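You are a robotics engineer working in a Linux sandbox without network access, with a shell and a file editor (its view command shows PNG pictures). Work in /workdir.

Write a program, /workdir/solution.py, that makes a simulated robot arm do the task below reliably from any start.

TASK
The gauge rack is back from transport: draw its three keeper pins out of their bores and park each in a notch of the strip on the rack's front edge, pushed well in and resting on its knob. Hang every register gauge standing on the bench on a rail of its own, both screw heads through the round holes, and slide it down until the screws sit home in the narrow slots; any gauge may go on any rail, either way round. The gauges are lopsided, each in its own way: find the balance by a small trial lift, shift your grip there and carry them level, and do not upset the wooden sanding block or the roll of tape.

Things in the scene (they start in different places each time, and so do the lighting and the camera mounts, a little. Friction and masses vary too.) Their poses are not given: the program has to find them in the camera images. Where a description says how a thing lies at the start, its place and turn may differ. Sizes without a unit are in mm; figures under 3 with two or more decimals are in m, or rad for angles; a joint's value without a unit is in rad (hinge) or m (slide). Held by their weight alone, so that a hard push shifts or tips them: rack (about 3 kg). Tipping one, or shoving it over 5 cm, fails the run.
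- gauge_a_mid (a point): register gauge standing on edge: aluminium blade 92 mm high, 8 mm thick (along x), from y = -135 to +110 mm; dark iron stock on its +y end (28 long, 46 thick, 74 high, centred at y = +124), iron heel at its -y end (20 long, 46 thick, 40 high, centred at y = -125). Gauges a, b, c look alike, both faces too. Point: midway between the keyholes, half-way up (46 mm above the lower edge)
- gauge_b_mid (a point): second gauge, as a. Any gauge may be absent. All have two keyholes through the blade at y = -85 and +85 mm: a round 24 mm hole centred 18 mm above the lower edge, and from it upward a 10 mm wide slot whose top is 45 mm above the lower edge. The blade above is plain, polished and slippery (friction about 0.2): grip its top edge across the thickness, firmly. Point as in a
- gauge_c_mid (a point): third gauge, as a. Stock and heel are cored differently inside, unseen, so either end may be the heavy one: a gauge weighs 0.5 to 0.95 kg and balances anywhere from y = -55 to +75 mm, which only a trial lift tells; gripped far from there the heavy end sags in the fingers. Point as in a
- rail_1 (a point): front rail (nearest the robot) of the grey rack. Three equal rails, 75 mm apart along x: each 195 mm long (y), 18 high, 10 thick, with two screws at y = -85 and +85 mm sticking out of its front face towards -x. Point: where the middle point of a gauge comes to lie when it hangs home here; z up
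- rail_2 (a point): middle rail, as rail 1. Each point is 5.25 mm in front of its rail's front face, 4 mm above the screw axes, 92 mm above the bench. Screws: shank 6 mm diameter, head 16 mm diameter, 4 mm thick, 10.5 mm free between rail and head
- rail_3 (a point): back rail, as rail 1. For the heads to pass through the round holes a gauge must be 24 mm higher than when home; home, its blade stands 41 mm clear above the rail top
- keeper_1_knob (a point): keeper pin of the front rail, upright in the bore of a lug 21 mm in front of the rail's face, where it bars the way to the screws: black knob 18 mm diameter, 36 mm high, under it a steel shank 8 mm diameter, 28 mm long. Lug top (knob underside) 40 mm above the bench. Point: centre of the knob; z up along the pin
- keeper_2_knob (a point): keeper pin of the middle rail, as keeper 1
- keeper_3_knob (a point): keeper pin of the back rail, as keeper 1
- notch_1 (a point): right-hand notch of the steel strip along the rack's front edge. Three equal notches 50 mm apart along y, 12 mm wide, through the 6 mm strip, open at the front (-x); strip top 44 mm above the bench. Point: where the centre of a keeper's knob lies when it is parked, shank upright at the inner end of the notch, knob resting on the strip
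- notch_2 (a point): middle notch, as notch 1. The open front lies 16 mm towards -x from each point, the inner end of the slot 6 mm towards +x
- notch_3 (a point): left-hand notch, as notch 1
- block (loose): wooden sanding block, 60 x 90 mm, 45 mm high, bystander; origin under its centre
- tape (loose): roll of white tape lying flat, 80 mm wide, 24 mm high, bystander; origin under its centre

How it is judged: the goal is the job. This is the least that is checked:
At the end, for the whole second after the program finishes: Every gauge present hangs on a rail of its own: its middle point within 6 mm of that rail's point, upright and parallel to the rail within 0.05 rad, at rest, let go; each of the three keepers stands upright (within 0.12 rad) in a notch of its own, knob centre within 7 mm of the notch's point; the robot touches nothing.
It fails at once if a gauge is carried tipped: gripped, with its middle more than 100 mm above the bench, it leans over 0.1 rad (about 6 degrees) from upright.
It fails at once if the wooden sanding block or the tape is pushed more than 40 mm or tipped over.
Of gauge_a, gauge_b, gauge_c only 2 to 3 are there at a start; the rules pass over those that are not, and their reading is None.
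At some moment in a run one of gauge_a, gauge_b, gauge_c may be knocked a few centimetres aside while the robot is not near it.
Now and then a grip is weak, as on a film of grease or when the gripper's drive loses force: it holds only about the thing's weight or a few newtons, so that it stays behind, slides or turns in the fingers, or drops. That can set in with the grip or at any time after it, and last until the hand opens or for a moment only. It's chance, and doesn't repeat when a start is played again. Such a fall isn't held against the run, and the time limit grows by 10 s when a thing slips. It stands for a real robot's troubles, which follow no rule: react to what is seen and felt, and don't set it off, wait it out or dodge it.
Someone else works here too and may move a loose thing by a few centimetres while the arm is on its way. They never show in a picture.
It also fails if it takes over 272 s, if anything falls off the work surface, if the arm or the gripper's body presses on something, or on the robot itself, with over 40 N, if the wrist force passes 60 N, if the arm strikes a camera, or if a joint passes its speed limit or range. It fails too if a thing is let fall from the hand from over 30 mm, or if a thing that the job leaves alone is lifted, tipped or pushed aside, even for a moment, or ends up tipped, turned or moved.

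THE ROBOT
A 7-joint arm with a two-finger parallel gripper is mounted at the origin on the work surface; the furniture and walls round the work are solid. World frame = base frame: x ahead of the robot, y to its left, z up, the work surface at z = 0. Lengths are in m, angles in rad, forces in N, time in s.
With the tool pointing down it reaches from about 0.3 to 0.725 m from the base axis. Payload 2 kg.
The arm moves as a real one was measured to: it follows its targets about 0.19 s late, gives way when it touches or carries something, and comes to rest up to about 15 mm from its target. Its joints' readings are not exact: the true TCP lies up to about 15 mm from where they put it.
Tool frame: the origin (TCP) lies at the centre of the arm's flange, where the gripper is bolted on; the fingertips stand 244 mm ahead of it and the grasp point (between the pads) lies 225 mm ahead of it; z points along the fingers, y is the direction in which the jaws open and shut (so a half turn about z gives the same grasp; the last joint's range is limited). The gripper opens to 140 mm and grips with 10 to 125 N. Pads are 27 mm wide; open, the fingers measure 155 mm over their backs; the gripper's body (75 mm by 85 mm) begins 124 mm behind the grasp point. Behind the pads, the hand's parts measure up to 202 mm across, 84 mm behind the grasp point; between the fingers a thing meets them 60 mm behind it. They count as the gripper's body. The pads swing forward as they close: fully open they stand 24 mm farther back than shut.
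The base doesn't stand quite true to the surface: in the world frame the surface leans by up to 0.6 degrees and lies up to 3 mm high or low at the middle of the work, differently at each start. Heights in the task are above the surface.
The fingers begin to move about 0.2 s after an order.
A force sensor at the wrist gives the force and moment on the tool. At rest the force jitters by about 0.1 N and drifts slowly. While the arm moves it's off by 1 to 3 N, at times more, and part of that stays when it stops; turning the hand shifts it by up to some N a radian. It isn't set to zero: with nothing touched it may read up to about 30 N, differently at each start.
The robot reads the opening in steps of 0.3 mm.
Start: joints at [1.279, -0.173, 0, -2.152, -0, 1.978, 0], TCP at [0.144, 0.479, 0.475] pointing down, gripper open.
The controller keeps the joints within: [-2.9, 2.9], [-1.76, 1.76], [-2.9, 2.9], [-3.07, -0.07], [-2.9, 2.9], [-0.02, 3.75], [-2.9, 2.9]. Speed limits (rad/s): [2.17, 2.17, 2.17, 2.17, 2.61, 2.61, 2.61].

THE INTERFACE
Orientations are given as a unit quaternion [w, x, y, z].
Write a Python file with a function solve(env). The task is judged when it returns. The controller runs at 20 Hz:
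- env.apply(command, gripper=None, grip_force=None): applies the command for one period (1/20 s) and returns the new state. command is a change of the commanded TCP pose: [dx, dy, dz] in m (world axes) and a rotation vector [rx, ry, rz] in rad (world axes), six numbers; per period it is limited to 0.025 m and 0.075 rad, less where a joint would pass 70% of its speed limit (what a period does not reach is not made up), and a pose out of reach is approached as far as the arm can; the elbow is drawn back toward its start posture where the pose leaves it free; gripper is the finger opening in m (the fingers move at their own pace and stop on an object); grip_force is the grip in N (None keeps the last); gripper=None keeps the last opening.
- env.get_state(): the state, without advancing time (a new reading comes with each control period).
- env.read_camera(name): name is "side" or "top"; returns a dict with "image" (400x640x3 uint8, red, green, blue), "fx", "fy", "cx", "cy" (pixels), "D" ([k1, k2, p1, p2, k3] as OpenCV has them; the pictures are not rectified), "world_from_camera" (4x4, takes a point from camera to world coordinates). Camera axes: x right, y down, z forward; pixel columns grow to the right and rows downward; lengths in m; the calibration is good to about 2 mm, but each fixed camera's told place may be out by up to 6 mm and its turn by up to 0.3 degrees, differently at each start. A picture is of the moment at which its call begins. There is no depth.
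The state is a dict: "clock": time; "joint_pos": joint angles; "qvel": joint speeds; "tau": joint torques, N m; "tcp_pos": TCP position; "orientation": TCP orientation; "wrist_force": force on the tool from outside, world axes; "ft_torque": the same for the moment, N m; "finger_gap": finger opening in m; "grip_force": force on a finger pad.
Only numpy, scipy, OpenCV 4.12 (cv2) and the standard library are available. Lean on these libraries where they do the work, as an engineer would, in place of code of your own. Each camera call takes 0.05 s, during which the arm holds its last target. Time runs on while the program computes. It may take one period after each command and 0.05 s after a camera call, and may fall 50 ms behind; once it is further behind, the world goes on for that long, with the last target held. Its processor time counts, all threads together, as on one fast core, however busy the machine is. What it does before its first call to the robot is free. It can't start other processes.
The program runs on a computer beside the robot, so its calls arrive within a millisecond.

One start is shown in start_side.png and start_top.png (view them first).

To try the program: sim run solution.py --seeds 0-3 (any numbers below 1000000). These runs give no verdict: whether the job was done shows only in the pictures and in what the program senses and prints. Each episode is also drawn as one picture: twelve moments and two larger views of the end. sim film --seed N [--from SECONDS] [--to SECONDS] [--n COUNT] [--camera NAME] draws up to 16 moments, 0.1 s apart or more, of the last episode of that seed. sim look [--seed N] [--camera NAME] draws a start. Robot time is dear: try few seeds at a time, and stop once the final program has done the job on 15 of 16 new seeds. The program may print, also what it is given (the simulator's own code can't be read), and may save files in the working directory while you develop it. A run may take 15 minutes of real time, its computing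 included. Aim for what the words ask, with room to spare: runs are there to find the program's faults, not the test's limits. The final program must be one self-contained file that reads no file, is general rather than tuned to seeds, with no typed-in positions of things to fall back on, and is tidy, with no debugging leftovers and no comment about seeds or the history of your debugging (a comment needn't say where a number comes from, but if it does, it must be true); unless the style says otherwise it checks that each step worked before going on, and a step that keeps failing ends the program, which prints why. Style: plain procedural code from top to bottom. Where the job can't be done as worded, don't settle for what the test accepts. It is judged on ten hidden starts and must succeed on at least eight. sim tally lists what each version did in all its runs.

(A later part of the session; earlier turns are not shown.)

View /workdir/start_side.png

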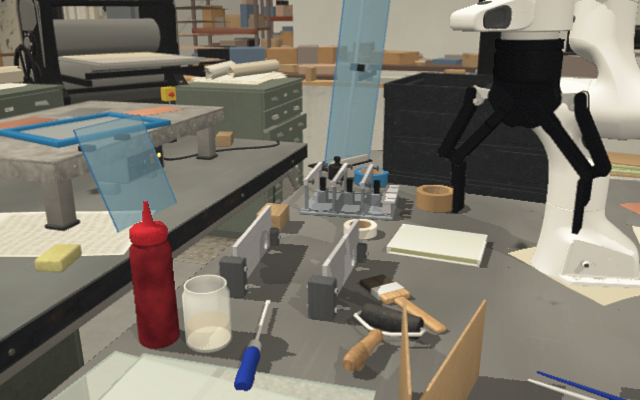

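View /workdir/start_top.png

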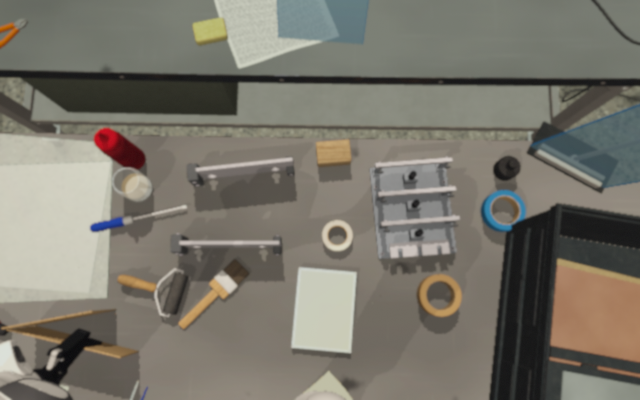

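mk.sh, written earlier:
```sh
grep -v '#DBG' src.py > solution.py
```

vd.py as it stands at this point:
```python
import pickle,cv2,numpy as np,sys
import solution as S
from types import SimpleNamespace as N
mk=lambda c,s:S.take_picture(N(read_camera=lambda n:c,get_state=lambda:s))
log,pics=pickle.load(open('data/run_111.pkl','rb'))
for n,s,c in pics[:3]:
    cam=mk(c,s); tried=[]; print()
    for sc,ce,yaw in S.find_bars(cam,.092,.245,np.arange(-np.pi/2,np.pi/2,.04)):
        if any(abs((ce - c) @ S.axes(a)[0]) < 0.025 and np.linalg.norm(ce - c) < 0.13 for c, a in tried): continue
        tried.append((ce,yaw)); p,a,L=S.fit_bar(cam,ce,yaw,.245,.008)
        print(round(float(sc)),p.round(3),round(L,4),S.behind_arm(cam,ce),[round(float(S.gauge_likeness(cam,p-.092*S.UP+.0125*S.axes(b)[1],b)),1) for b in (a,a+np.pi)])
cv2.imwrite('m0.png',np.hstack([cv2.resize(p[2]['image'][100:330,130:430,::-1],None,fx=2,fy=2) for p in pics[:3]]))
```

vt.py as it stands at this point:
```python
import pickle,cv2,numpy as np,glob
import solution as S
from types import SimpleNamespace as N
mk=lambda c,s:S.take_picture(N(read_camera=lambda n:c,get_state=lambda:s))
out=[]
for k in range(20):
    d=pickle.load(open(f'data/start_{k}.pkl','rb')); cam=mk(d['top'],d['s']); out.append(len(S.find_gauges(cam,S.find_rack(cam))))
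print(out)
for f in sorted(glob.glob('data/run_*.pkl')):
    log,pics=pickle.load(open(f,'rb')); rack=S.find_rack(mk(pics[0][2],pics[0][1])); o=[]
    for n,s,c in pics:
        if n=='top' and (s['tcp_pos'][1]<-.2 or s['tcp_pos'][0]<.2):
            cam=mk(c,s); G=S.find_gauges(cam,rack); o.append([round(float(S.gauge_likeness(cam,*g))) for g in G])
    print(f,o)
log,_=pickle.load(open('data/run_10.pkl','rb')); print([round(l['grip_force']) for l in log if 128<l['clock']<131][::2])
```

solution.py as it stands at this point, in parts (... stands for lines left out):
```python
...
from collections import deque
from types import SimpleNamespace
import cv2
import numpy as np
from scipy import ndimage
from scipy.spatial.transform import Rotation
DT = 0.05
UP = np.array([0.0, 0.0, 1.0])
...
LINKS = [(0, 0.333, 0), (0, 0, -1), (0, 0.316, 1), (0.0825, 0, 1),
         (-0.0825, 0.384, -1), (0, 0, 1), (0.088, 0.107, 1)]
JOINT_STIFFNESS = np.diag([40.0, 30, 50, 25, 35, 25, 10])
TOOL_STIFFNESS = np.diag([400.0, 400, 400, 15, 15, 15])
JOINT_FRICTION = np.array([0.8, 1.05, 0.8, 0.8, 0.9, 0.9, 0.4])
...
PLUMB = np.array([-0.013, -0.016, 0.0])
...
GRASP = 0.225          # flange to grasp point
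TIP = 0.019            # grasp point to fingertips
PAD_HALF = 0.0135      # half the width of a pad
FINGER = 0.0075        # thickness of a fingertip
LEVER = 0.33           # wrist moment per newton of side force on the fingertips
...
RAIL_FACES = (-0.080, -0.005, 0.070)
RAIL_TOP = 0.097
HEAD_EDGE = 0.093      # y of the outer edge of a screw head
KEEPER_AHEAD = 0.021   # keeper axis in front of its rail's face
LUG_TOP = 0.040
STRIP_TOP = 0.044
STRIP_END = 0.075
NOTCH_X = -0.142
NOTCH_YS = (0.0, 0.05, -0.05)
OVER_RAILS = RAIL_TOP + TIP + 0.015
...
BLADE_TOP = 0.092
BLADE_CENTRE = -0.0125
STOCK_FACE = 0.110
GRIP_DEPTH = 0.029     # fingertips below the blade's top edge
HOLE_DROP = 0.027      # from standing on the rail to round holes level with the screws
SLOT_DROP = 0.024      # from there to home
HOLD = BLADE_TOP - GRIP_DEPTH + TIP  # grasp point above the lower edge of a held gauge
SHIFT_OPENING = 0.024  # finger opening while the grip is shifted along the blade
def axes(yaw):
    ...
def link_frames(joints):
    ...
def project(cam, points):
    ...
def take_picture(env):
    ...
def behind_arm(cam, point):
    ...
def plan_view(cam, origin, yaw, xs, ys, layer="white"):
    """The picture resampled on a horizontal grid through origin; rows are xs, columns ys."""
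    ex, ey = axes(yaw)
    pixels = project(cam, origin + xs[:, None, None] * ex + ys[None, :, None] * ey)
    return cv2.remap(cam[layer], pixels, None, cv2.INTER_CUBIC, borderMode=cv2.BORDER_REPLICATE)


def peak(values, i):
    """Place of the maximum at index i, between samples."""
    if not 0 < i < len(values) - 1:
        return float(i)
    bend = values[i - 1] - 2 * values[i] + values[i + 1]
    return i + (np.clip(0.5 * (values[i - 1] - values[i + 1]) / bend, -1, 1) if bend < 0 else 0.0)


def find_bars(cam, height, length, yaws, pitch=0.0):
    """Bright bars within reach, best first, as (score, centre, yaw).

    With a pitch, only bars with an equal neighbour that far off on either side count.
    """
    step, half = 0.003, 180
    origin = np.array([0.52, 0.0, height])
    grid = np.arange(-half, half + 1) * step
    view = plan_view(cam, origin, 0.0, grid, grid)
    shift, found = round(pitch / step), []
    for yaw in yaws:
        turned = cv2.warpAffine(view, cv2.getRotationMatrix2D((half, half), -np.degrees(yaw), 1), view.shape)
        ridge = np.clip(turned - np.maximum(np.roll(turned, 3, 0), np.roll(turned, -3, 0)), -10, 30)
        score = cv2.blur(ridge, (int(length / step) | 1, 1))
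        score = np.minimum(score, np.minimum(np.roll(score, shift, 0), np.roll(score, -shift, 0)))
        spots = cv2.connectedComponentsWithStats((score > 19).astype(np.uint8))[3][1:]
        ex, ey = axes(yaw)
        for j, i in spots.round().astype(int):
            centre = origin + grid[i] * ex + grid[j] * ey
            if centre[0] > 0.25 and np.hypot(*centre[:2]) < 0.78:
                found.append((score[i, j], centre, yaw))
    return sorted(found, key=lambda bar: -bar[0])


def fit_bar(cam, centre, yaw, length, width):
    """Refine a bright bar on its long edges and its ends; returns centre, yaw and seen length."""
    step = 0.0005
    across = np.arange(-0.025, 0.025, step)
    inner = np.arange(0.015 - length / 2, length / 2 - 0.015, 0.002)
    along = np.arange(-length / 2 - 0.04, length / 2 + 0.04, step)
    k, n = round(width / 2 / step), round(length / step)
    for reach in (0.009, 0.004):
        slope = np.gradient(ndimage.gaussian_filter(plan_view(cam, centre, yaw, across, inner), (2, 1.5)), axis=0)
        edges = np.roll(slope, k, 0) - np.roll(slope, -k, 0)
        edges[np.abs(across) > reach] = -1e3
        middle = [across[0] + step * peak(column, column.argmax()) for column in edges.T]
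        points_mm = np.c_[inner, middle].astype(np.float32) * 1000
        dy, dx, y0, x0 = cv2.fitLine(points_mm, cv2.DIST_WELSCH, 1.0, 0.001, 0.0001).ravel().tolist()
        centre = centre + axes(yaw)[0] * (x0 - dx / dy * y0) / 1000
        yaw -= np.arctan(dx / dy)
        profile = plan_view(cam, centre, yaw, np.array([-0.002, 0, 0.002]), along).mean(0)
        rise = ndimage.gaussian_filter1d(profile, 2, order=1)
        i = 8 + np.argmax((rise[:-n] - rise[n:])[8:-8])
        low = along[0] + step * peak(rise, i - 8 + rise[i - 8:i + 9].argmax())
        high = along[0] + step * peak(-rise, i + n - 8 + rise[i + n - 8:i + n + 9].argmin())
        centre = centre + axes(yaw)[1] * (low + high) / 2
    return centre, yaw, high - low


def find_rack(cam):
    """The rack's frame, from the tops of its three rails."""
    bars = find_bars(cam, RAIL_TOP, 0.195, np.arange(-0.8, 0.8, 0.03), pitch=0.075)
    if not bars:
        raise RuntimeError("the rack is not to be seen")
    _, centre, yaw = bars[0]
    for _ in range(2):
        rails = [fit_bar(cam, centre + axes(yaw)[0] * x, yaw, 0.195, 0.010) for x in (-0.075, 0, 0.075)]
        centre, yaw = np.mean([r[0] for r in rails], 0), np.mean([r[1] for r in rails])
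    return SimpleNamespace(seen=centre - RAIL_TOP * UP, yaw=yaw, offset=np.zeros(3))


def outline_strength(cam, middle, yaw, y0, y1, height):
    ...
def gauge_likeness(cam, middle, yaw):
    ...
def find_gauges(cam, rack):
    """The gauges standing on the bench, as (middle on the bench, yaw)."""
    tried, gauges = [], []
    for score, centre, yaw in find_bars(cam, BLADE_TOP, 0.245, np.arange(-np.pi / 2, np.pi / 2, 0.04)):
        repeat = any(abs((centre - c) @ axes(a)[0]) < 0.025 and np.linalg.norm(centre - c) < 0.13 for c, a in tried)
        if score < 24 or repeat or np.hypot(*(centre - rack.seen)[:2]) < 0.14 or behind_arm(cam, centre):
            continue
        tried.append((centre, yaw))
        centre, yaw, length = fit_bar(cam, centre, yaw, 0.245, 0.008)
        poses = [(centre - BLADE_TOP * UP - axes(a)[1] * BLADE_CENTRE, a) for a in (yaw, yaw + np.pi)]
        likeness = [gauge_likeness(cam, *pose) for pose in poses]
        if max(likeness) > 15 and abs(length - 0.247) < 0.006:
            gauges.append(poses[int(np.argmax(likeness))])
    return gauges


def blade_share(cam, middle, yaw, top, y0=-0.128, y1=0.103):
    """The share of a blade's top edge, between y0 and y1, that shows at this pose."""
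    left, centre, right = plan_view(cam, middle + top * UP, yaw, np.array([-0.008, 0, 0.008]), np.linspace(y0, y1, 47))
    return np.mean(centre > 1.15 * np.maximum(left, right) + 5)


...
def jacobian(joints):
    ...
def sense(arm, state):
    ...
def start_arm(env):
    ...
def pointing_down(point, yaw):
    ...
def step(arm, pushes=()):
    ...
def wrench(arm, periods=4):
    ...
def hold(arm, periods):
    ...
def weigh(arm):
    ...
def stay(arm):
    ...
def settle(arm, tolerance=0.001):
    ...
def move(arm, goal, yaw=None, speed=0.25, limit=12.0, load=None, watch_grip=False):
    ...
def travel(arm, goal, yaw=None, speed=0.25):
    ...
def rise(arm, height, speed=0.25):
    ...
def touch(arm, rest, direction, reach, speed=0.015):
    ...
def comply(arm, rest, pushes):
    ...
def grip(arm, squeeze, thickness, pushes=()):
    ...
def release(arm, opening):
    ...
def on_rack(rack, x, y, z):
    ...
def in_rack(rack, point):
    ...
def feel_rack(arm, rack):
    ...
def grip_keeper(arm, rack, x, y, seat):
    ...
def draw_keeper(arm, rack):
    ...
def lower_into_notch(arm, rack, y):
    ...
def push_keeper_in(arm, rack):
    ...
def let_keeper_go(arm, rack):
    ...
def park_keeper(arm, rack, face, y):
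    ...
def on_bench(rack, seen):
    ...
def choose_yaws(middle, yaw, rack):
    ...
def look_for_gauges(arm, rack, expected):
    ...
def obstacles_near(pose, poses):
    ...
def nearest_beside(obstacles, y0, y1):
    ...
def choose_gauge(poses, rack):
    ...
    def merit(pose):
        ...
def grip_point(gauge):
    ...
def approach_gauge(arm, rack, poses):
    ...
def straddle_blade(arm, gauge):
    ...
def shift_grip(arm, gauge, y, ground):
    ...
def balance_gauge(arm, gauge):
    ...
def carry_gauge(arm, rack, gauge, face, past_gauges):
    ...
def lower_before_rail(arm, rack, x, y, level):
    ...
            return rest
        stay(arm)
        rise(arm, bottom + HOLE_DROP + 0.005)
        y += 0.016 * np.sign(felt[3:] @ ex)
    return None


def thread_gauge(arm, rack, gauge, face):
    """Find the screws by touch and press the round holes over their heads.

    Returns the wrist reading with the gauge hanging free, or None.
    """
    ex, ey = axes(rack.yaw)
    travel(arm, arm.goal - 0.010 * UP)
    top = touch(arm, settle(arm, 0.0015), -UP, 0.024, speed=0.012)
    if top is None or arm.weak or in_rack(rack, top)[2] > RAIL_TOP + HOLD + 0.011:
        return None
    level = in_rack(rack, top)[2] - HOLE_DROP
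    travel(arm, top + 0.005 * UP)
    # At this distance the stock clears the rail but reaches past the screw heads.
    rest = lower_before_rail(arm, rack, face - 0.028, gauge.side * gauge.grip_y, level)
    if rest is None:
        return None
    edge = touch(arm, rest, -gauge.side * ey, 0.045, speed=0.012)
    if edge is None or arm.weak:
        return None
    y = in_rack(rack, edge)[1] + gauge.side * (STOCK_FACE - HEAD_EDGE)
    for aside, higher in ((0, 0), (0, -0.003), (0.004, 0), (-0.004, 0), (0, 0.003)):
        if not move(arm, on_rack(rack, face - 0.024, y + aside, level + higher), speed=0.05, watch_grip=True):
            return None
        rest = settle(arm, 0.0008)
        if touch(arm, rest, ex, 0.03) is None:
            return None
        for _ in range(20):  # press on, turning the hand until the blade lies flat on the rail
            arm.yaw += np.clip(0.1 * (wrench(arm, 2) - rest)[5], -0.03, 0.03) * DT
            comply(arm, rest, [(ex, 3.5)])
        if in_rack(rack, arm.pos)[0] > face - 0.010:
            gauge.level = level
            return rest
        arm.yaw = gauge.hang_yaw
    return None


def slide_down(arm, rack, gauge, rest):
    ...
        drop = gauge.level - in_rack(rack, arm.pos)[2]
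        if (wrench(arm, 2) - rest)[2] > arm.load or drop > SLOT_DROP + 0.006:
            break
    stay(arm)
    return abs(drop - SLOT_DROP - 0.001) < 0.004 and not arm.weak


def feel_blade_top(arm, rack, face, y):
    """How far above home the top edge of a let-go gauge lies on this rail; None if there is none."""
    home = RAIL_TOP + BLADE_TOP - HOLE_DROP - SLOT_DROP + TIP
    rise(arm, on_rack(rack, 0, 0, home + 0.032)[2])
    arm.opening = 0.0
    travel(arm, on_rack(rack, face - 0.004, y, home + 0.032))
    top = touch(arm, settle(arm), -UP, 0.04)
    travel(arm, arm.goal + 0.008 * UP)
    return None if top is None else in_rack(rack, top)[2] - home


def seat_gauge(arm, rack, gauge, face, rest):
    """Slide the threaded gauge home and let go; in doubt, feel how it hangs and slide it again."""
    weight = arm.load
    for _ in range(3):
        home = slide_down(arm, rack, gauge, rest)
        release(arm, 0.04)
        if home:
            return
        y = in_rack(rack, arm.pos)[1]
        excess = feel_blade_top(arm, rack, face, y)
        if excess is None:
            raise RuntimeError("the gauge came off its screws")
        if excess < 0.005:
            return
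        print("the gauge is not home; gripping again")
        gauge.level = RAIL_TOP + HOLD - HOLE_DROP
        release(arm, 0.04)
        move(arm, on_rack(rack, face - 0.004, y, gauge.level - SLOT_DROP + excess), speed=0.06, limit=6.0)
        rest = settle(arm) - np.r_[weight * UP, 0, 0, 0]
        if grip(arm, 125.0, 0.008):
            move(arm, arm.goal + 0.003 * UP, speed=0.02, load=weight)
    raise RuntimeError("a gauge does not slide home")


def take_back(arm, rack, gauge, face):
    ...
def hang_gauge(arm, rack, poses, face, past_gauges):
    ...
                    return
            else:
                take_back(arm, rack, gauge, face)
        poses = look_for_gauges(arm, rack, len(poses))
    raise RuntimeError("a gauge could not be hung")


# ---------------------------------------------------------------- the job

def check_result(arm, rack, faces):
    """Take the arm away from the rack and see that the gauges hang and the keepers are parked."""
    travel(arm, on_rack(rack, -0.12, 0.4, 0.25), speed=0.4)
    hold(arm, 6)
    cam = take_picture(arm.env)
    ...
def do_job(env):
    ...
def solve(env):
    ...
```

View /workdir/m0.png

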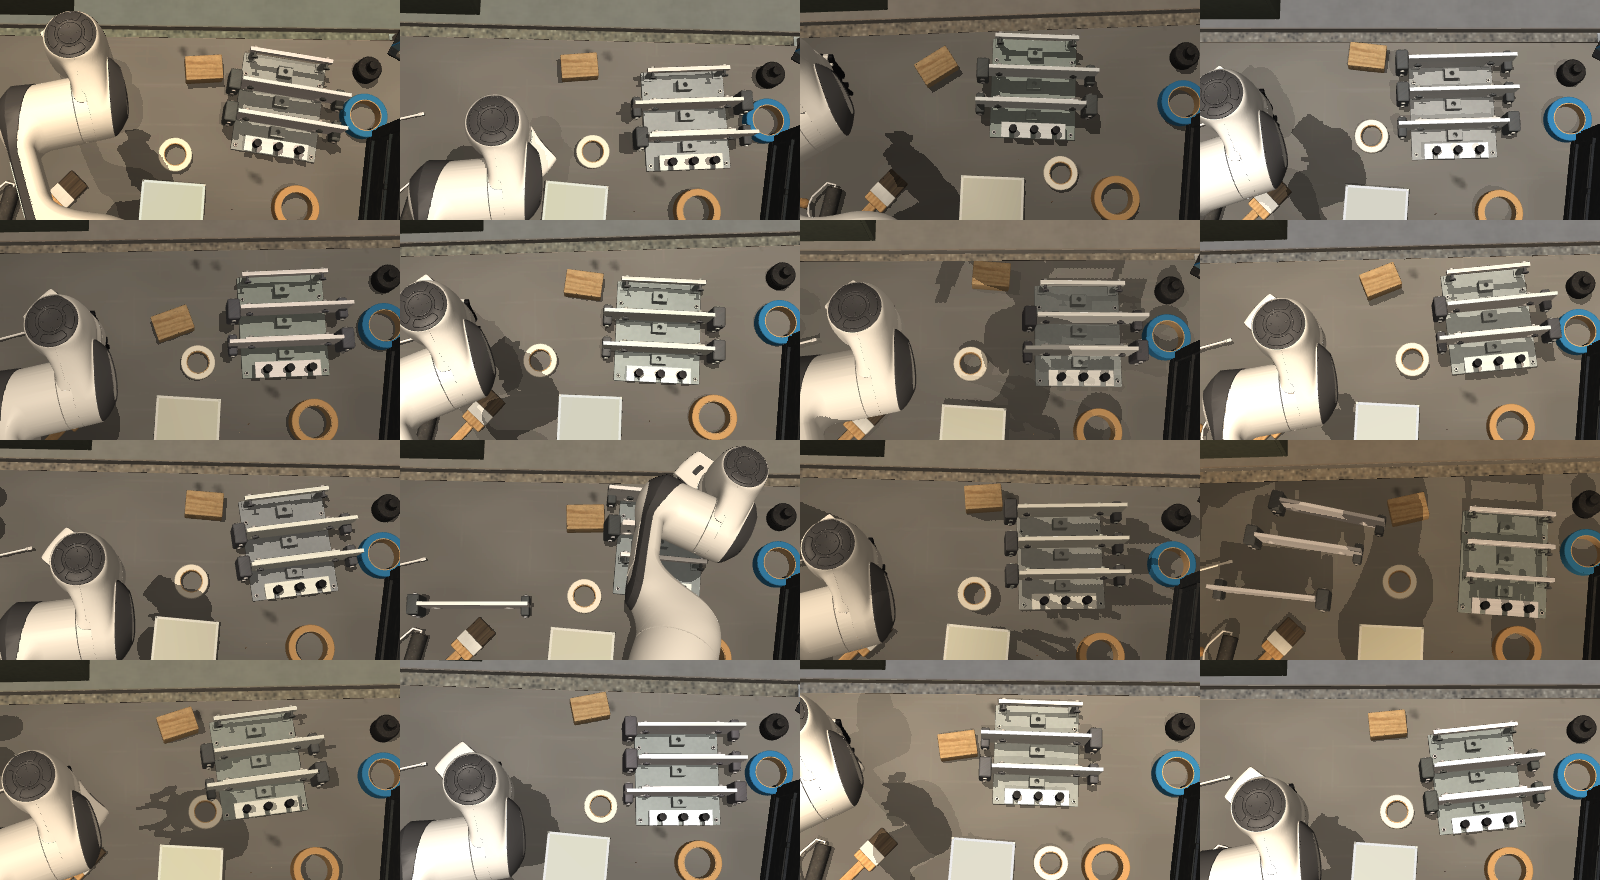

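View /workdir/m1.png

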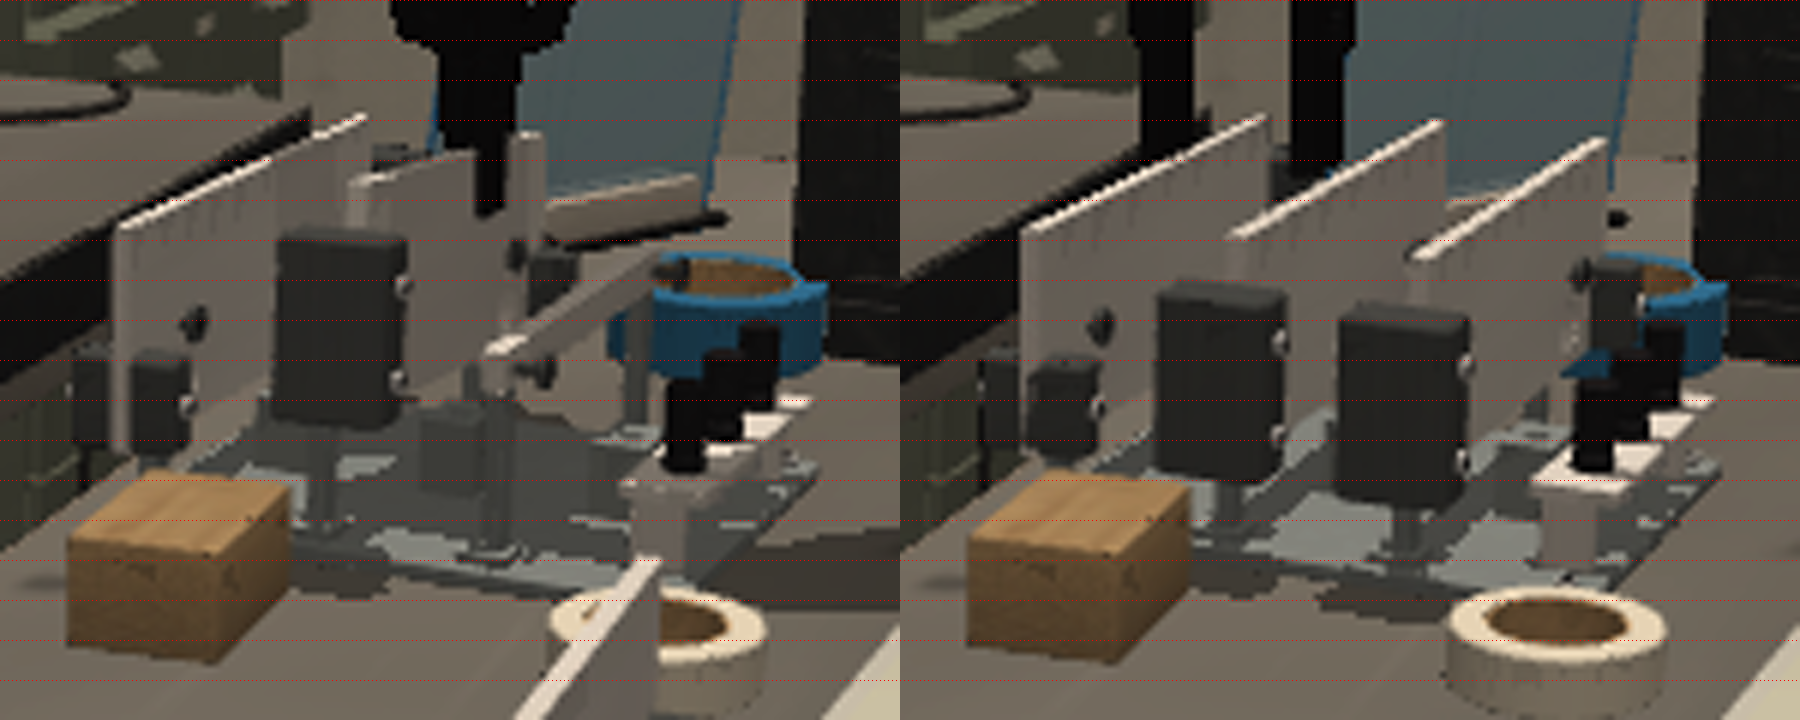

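```bash
cd /workdir; python3 - <<'E'
s=open('src.py').read()
def rep(a,b):
    global s
    assert s.count(a)==1,(s.count(a),a)
    s=s.replace(a,b)
def between(a,b,new):
    global s
    i=s.index(a); j=s.index(b,i) if b else len(s); s=s[:i]+new+s[j:]
# ---- vision
between("def find_bars","    step, half",'''def face_width(cam, points, yaw, depth):
    """How wide the side face of a bar this deep shows in plan; positive if the camera is on its -x side."""
    away = points - cam["world_from_camera"][:3, 3]
    return away @ axes(yaw)[0] * depth / (depth - away[..., 2])


def find_bars(cam, height, length, depth, yaws, pitch=0.0):
    """Bright tops of bars within reach, best first, as (score, centre, yaw).

    The side face that the camera sees may be as bright as the top. With a pitch, only bars with
    an equal neighbour that far off on either side count.
    """
''')
rep('''        ridge = np.clip(turned - np.maximum(np.roll(turned, 3, 0), np.roll(turned, -3, 0)), -10, 30)
''','''        ex, ey = axes(yaw)
        face = face_width(cam, origin + grid[:, None] * ex, yaw, depth) / step
        flank = np.where(face > 0, 3, -3)
        far, near, past_face = (turned.take(np.arange(len(grid)) + rows, 0, mode="clip")
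                                for rows in (flank, -flank, -flank - face.round().astype(int)))
        ridge = np.clip(turned - np.maximum(far, np.minimum(near, past_face)), -10, 30)
''')
rep('''[3][1:]
        ex, ey = axes(yaw)
''','''[3][1:]
''')
rep('''def fit_bar(cam, centre, yaw, length, width):
    """Refine a bright bar on its long edges and its ends; returns centre, yaw and seen length."""''','''def fit_bar(cam, centre, yaw, length, width, depth):
    """Refine a bar's centre and yaw on its ends and on the long edges that no wide side face blurs."""''')
rep('''    for reach in (0.009, 0.004):''','''    face = face_width(cam, centre, yaw, depth)
    for reach in (0.009, 0.004):''')
rep("edges = np.roll(slope, k, 0) - np.roll(slope, -k, 0)","edges = np.roll(slope, k, 0) * (face < 0.005) - np.roll(slope, -k, 0) * (face > -0.005)")
rep("    return centre, yaw, high - low","    return centre, yaw")
rep("find_bars(cam, RAIL_TOP, 0.195, np","find_bars(cam, RAIL_TOP, 0.195, 0.018, np")
rep("yaw, 0.195, 0.010) for","yaw, 0.195, 0.010, 0.018) for")
rep("find_bars(cam, BLADE_TOP, 0.245, np","find_bars(cam, BLADE_TOP, 0.245, BLADE_TOP, np")
rep("centre, yaw, length = fit_bar(cam, centre, yaw, 0.245, 0.008)","centre, yaw = fit_bar(cam, centre, yaw, 0.245, 0.008, BLADE_TOP)")
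rep("> 15 and abs(length - 0.247) < 0.006:","> 15:")
rep('''    left, centre, right = plan_view(cam, middle + top * UP, yaw, np.array([-0.008, 0, 0.008]), np.linspace(y0, y1, 47))
    return np.mean(centre > 1.15 * np.maximum(left, right) + 5)''','''    far = np.copysign(0.008, face_width(cam, middle + top * UP, yaw, BLADE_TOP))
    edge, beyond = plan_view(cam, middle + top * UP, yaw, np.array([0, far]), np.linspace(y0, y1, 47))
    return np.mean(edge > 1.2 * beyond + 5)''')
# ---- hanging
between("def thread_gauge","def feel_blade_top",'''def level_on_rail(arm, rack):
    """Let the gauge settle flat on the rail's top between loose fingers, and lift it with a fresh grip."""
    weight = arm.load
    for _ in range(3):
        release(arm, 0.012)
        hold(arm, 6)
        move(arm, np.r_[arm.goal[:2], on_rack(rack, 0, 0, RAIL_TOP + HOLD)[2]], speed=0.05)
        rest = settle(arm)
        if not grip(arm, 125.0, 0.008):
            break
        standing = arm.pos
        move(arm, arm.goal + 0.006 * UP, speed=0.03, load=weight, watch_grip=True)
        if (rest - settle(arm, 0.002))[2] > 0.6 * weight and not arm.weak:
            return standing
        move(arm, standing, speed=0.03, load=0.0)
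    raise RuntimeError("a gauge could not be gripped afresh on top of its rail")


def find_hole_level(arm, rack, gauge, face, afresh):
    """Stand the gauge on its rail to learn at what height its holes meet the screws; True if it did."""
    y = np.clip(gauge.side * gauge.grip_y, -0.06, 0.06)
    clearance = 0.03 if afresh else 0.012
    travel(arm, on_rack(rack, face + 0.005, y, RAIL_TOP + HOLD + clearance), gauge.hang_yaw, speed=0.1)
    top = touch(arm, settle(arm, 0.0015), -UP, clearance + 0.014, speed=0.012)
    if top is None:
        return False
    print("rail top", in_rack(rack, top)[2] - RAIL_TOP - HOLD)  #DBG
    if afresh or arm.weak or in_rack(rack, top)[2] > RAIL_TOP + HOLD + 0.01:
        top = level_on_rail(arm, rack)
    else:
        travel(arm, top + 0.005 * UP)
    gauge.level = in_rack(rack, top)[2] - HOLE_DROP
    return True


def press_flat(arm, rack, gauge, face, rest):
    """Press the blade towards the rail, turning with it; True if it lies flat there, both heads through."""
    ex = axes(rack.yaw)[0]
    flat = 0
    for i in range(50):
        felt = wrench(arm, 2) - rest
        flat = flat + 1 if abs(felt[5]) < 0.06 and felt[:3] @ ex < -2.0 else 0
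        if (flat >= 4 and i >= 12) or abs(arm.yaw - gauge.hang_yaw) > 0.03:
            break
        arm.yaw += np.clip(0.1 * felt[5], -0.03, 0.03) * DT
        comply(arm, rest, [(ex, 4.0)])
    print("in", i, flat, felt[5], in_rack(rack, arm.pos) - [face, 0, gauge.level], arm.yaw - gauge.hang_yaw)  #DBG
    return flat >= 4 and in_rack(rack, arm.pos)[0] > face - 0.008


def thread_gauge(arm, rack, gauge, face):
    """Find the screws by touch and press the round holes over their heads.

    Returns the wrist reading with the gauge hanging free, or None.
    """
    ex, ey = axes(rack.yaw)
    # At this distance the stock clears the rail but reaches past the screw heads.
    rest = lower_before_rail(arm, rack, face - 0.028, gauge.side * gauge.grip_y, gauge.level)
    if rest is None:
        return None
    edge = touch(arm, rest, -gauge.side * ey, 0.045, speed=0.012)
    if edge is None or arm.weak:
        return None
    y = in_rack(rack, edge)[1] + gauge.side * (STOCK_FACE - HEAD_EDGE)
    print("y corr", gauge.side * y - gauge.grip_y)  #DBG
    # The second try allows for the heel having been taken for the stock.
    for aside, higher in ((0, 0), (-0.003, -0.002)):
        ready = on_rack(rack, face - 0.024, y + gauge.side * aside, gauge.level + higher)
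        if not move(arm, ready, gauge.hang_yaw, speed=0.05, watch_grip=True):
            return None
        rest = settle(arm, 0.0008)
        if touch(arm, rest, ex, 0.03) is None:
            return None
        if press_flat(arm, rack, gauge, face, rest):
            return rest
    return None


def slide_down(arm, rack, gauge, rest):
    """Slide the threaded gauge down until something bears it; returns how far it went."""
    ex, ey = axes(rack.yaw)
    for _ in range(90):
        arm.goal = arm.goal - 0.015 * DT * UP
        comply(arm, rest, [(ex, 2.0), (ey, 0.0)])
        drop = gauge.level - in_rack(rack, arm.pos)[2]
        bearing = arm.load if drop > SLOT_DROP - 0.006 else 4.0
        if (wrench(arm, 2) - rest)[2] > bearing or drop > SLOT_DROP + 0.006:
            break
    stay(arm)
    print("home", drop, arm.weak)  #DBG
    return drop


''')
between("def seat_gauge","# ---------------------------------------------------------------- the job",'''def confirm_home(arm, rack, gauge, face):
    """Let go of a gauge on its screws, feel how high it hangs, and slide it again if need be."""
    weight, y = arm.load, in_rack(rack, arm.pos)[1]
    for _ in range(3):
        release(arm, 0.04)
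        excess = feel_blade_top(arm, rack, face, y)
        if excess is None:
            raise RuntimeError("a gauge came off its screws")
        if excess < 0.005:
            return
        print("the gauge is not home; gripping again")
        gauge.level = RAIL_TOP + HOLD - HOLE_DROP
        release(arm, 0.04)
        move(arm, on_rack(rack, face - 0.004, y, gauge.level - SLOT_DROP + excess), speed=0.06, limit=6.0)
        rest = settle(arm) - np.r_[weight * UP, 0, 0, 0]
        if grip(arm, 125.0, 0.008):
            move(arm, arm.goal + 0.003 * UP, speed=0.02, load=weight)
            slide_down(arm, rack, gauge, rest)
    raise RuntimeError("a gauge does not slide home")


def seat_gauge(arm, rack, gauge, face, rest):
    """Slide the threaded gauge home and let go; False, with the gauge still in hand, if it jams."""
    drop = slide_down(arm, rack, gauge, rest)
    if abs(drop - SLOT_DROP - 0.001) < 0.004 and not arm.weak:
        release(arm, 0.04)
        return True
    if drop < SLOT_DROP - 0.006 and not arm.weak:
        rise(arm, on_rack(rack, 0, 0, gauge.level)[2], speed=0.03)
        if abs((settle(arm) - rest)[2]) < 2.5:
            return False
    confirm_home(arm, rack, gauge, face)
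    return True


def mount_gauge(arm, rack, gauge, face):
    """From above its rail, get the gauge home on the screws; False, clear of the rail, if that fails."""
    for attempt in range(3):
        if find_hole_level(arm, rack, gauge, face, attempt > 0):
            rest = thread_gauge(arm, rack, gauge, face)
            if rest is not None and seat_gauge(arm, rack, gauge, face, rest):
                return True
            x = in_rack(rack, arm.goal)[0]
            if not move(arm, arm.goal + (face - 0.028 - x) * axes(rack.yaw)[0], speed=0.04, limit=10.0):
                confirm_home(arm, rack, gauge, face)  # held fast: it has slipped down on its screws
                return True
        rise(arm, on_rack(rack, 0, 0, RAIL_TOP + HOLD + 0.03)[2], speed=0.1)
        if arm.gap < 0.002:  # lost; it may have dropped home on its screws
            release(arm, SHIFT_OPENING)
            excess = feel_blade_top(arm, rack, face, 0.0)
            return excess is not None and abs(excess) < 0.005
        print("the gauge would not go on")
    return False


def take_back(arm, gauge):
    """Return the gauge, if it is still in hand, to where it stood, the way it came."""
    extra = 0.012 * UP  # it may hang lower in the fingers by now
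    for point, yaw in gauge.route[::-1]:
        if arm.gap > 0.002:
            travel(arm, point + extra, yaw)
    if arm.gap > 0.002:
        ground = grip_point(gauge)[2]
        rise(arm, min(ground + 0.032, arm.goal[2]), speed=0.15)
        touch(arm, settle(arm, 0.003), -UP, arm.goal[2] - ground + 0.008, speed=0.025)
    release(arm, SHIFT_OPENING)


def hang_gauge(arm, rack, poses, face, past_gauges):
    """Hang one of the standing gauges on the rail with this face."""
    for _ in range(4):
        gauge = approach_gauge(arm, rack, poses)
        if not (straddle_blade(arm, gauge) and balance_gauge(arm, gauge)):
            print("no good grip on the gauge; looking again")
            release(arm, max(arm.opening, SHIFT_OPENING))
        elif carry_gauge(arm, rack, gauge, face, past_gauges) and mount_gauge(arm, rack, gauge, face):
            return
        else:
            print("the gauge slipped or would not go on; starting afresh")
            take_back(arm, gauge)
        poses = look_for_gauges(arm, rack, len(poses))
    raise RuntimeError("a gauge could not be hung")


''')
open('src.py','w').write(s)
E
bash mk.sh; awk 'length>120' solution.py; cat > vt.py <<'E'
import pickle,cv2,numpy as np,glob
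import solution as S
from types import SimpleNamespace as N
from multiprocessing import Pool
cv2.setNumThreads(1)
mk=lambda c,s:S.take_picture(N(read_camera=lambda n:c,get_state=lambda:s))
gl=S.gauge_likeness
def job(k):
    if k==70: p=pickle.load(open('data/run_111.pkl','rb'))[1][0]; cam=mk(p[2],p[1])
    else: d=pickle.load(open(f'data/start_{k}.pkl','rb')); cam=mk(d['top'],d['s'])
    L=[]
    def w(*a): L.append(gl(*a)); return L[-1]
    S.gauge_likeness=w; rack=S.find_rack(cam); G=S.find_gauges(cam,rack); im=cam['image'].copy()
    for m,a in G:
        p=S.project(cam,m+.092*S.UP+np.outer([-.135,.11],S.axes(a)[1])).round().astype(int); cv2.line(im,tuple(p[0]),tuple(p[1]),(255,0,0)); cv2.circle(im,tuple(p[1]),2,(0,255,0),-1)
    for y in S.NOTCH_YS: cv2.circle(im,tuple(S.project(cam,rack.seen+.044*S.UP+np.array([S.NOTCH_X,y])@np.array(S.axes(rack.yaw))).round().astype(int)),1,(255,0,0),-1)
    sc=S.find_bars(cam,.097,.195,.018,np.arange(-.8,.8,.03),.075)[0][0]
    return im[115:300,140:480],sorted(np.sort(np.reshape(L,(-1,2)))[:,::-1].round().astype(int).tolist())[::-1],round(float(sc))
R=Pool(4).map(job,range(71))
for k,r in enumerate(R): print(k,r[2],r[1],end=' | ' if k%2==0 else '\n')
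I=[r[0] for r in R]+[R[0][0]*0]
for b in range(2): cv2.imwrite(f'm{b}.png',np.vstack([np.hstack(I[b*36+i:b*36+i+6]) for i in range(0,36,6)])[...,::-1])
def job2(f):
    log,pics=pickle.load(open(f,'rb')); rack=S.find_rack(mk(pics[0][2],pics[0][1])); o=[]
    for n,s,c in pics:
        if n=='top' and (s['tcp_pos'][1]<-.2 or s['tcp_pos'][0]<.2): o.append(len(S.find_gauges(mk(c,s),rack)))
    return f[9:-4],o
print(Pool(4).map(job2,sorted(glob.glob('data/run_*.pkl'))))
E
python3 vt.py
```

View /workdir/m0.png

View /workdir/m1.png

```text
0 30 [[22, 13], [22, 12], [21, 13]] | 1 30 [[21, 15], [19, 13], [18, 7], [16, -7]]
2 30 [[21, 17], [21, 17], [20, 10]] | 3 30 [[24, 14], [24, 5], [5, -1]]
4 28 [[23, 5], [22, 13], [10, 8], [10, -5]] | 5 30 [[27, 13], [21, 8], [20, 11], [9, -5]]
6 25 [[23, 2], [20, 11], [17, -3]] | 7 30 [[22, 12], [21, 11]]
8 30 [[25, 18], [22, 13], [22, 10], [10, -2], [7, 2]] | 9 30 [[23, 11], [23, 6], [22, 8], [8, 2]]
10 30 [[20, 9], [18, 9], [18, 6]] | 11 29 [[22, 11], [21, 10], [19, 9], [12, -8]]
12 30 [[25, 5], [23, 8], [22, 8]] | 13 30 [[21, 5], [19, 8], [19, 8]]
14 30 [[23, 10], [23, 7], [23, 5], [9, 3]] | 15 30 [[22, 6], [20, 7]]
16 30 [[26, 15], [26, 14], [21, 10], [18, -3]] | 17 30 [[22, 12], [21, 12], [20, 6], [14, -6]]
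18 30 [[23, 15], [22, 13], [20, 9], [9, 5]] | 19 30 [[22, 12], [21, 9], [20, 9]]
20 29 [[22, 5], [19, 8], [17, 4], [7, -5]] | 21 30 [[20, 7], [19, 11], [19, 10], [12, 10], [-7, -9]]
22 28 [[21, 13], [19, 6], [5, -1]] | 23 30 [[20, 14], [19, 8], [18, 6], [7, -5]]
24 28 [[25, 15], [24, 8], [22, 9]] | 25 30 [[18, 9], [18, 8], [6, -6]]
26 30 [[23, 14], [18, 7], [13, 1]] | 27 30 [[22, 7], [21, 11], [20, 6], [10, -8]]
28 30 [[22, 8], [21, 11], [15, 3]] | 29 30 [[23, 16], [21, 8], [8, 5]]
30 30 [[20, 10], [20, 4], [8, -5]] | 31 29 [[25, 12], [21, 10], [14, 2], [-7, -9]]
32 26 [[24, 15], [23, 9], [4, -2]] | 33 29 [[20, 15], [20, 12], [5, 4]]
34 30 [[19, 9], [18, 11], [18, 7], [10, -7]] | 35 30 [[22, 14], [19, 15], [13, 9]]
36 30 [[20, 12], [20, 9], [18, 10], [11, -5]] | 37 30 [[24, 14], [20, 7], [11, -3]]
38 30 [[23, 14], [22, 15], [22, 13], [3, -1]] | 39 30 [[25, 13], [23, 7], [11, -5]]
40 30 [[23, 13], [22, 12], [20, 14], [8, -2]] | 41 30 [[23, 13], [20, 9], [11, -3]]
42 30 [[18, 11], [17, 9], [17, 8], [6, -4]] | 43 30 [[22, 10], [19, 13], [-7, -9]]
44 30 [[24, 10], [20, 11], [6, 3]] | 45 30 [[20, 12], [18, 6], [10, -6]]
46 30 [[21, 13], [21, 10], [8, -2]] | 47 30 [[22, 14], [22, 12], [21, 13], [11, 8]]
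48 30 [[21, 11], [21, 9], [11, -6]] | 49 30 [[20, 15], [20, 9]]
50 30 [[21, 11], [20, 9], [9, 0], [9, -5]] | 51 30 [[24, 13], [23, 9], [21, 15], [11, 3]]
52 29 [[20, 10], [17, 7], [4, -1]] | 53 30 [[23, 16], [20, 14], [13, -6]]
54 30 [[20, 13], [19, 9], [11, 1], [11, -7]] | 55 30 [[20, 12], [20, 10], [14, -3], [-5, -8]]
56 30 [[22, 4], [20, 10], [5, -7], [-6, -7]] | 57 30 [[23, 14], [20, 13], [9, 0]]
58 30 [[21, 11], [21, 6], [8, 0]] | 59 30 [[20, 7], [19, 6], [6, -6]]
60 30 [[19, 8], [19, 6], [17, 8], [10, -5]] | 61 30 [[21, 14], [20, 5], [11, 8]]
62 30 [[26, 15], [25, 10], [24, 5], [11, 0]] | 63 30 [[20, 9], [19, 7], [11, -6]]
64 30 [[22, 7], [21, 8], [10, 2]] | 65 30 [[21, 7], [18, 10]]
66 30 [[24, 16], [22, 16], [22, 6], [11, -2]] | 67 30 [[18, 10], [18, 8], [6, 0], [5, 4]]
68 30 [[21, 8], [20, 11]] | 69 30 [[20, 4], [19, 9], [19, 8]]
70 30 [[21, 10], [21, 4], [18, 11], [12, 3]] | [('0', [3, 3, 2]), ('1', [4, 3, 3, 2, 2, 1]), ('10', [3, 3, 3, 2, 1, 0]), ('100', [2, 2]), ('103', [3, 3]), ('106', [2, 2]), ('109', [3, 3, 2, 1, 0]), ('11', [3, 3, 2, 1]), ('111', [3, 3, 3, 3]), ('12', [3, 3, 2, 1, 0]), ('13', [3, 3, 2, 1]), ('14', [3, 3, 2, 1]), ('15', [2, 2, 1, 0]), ('16', [4, 4, 3, 2, 1]), ('17', [3, 3, 2, 1, 0]), ('2', [3]), ('3', [2, 2, 2, 1, 0, 0, 0]), ('4', [2, 2, 2, 1, 0, 0, 0]), ('6', [3, 3, 3, 1]), ('7', [2, 2, 2, 1, 0]), ('8', [3, 3, 3, 2, 1]), ('9', [3, 3, 2, 2, 1, 0])]
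```

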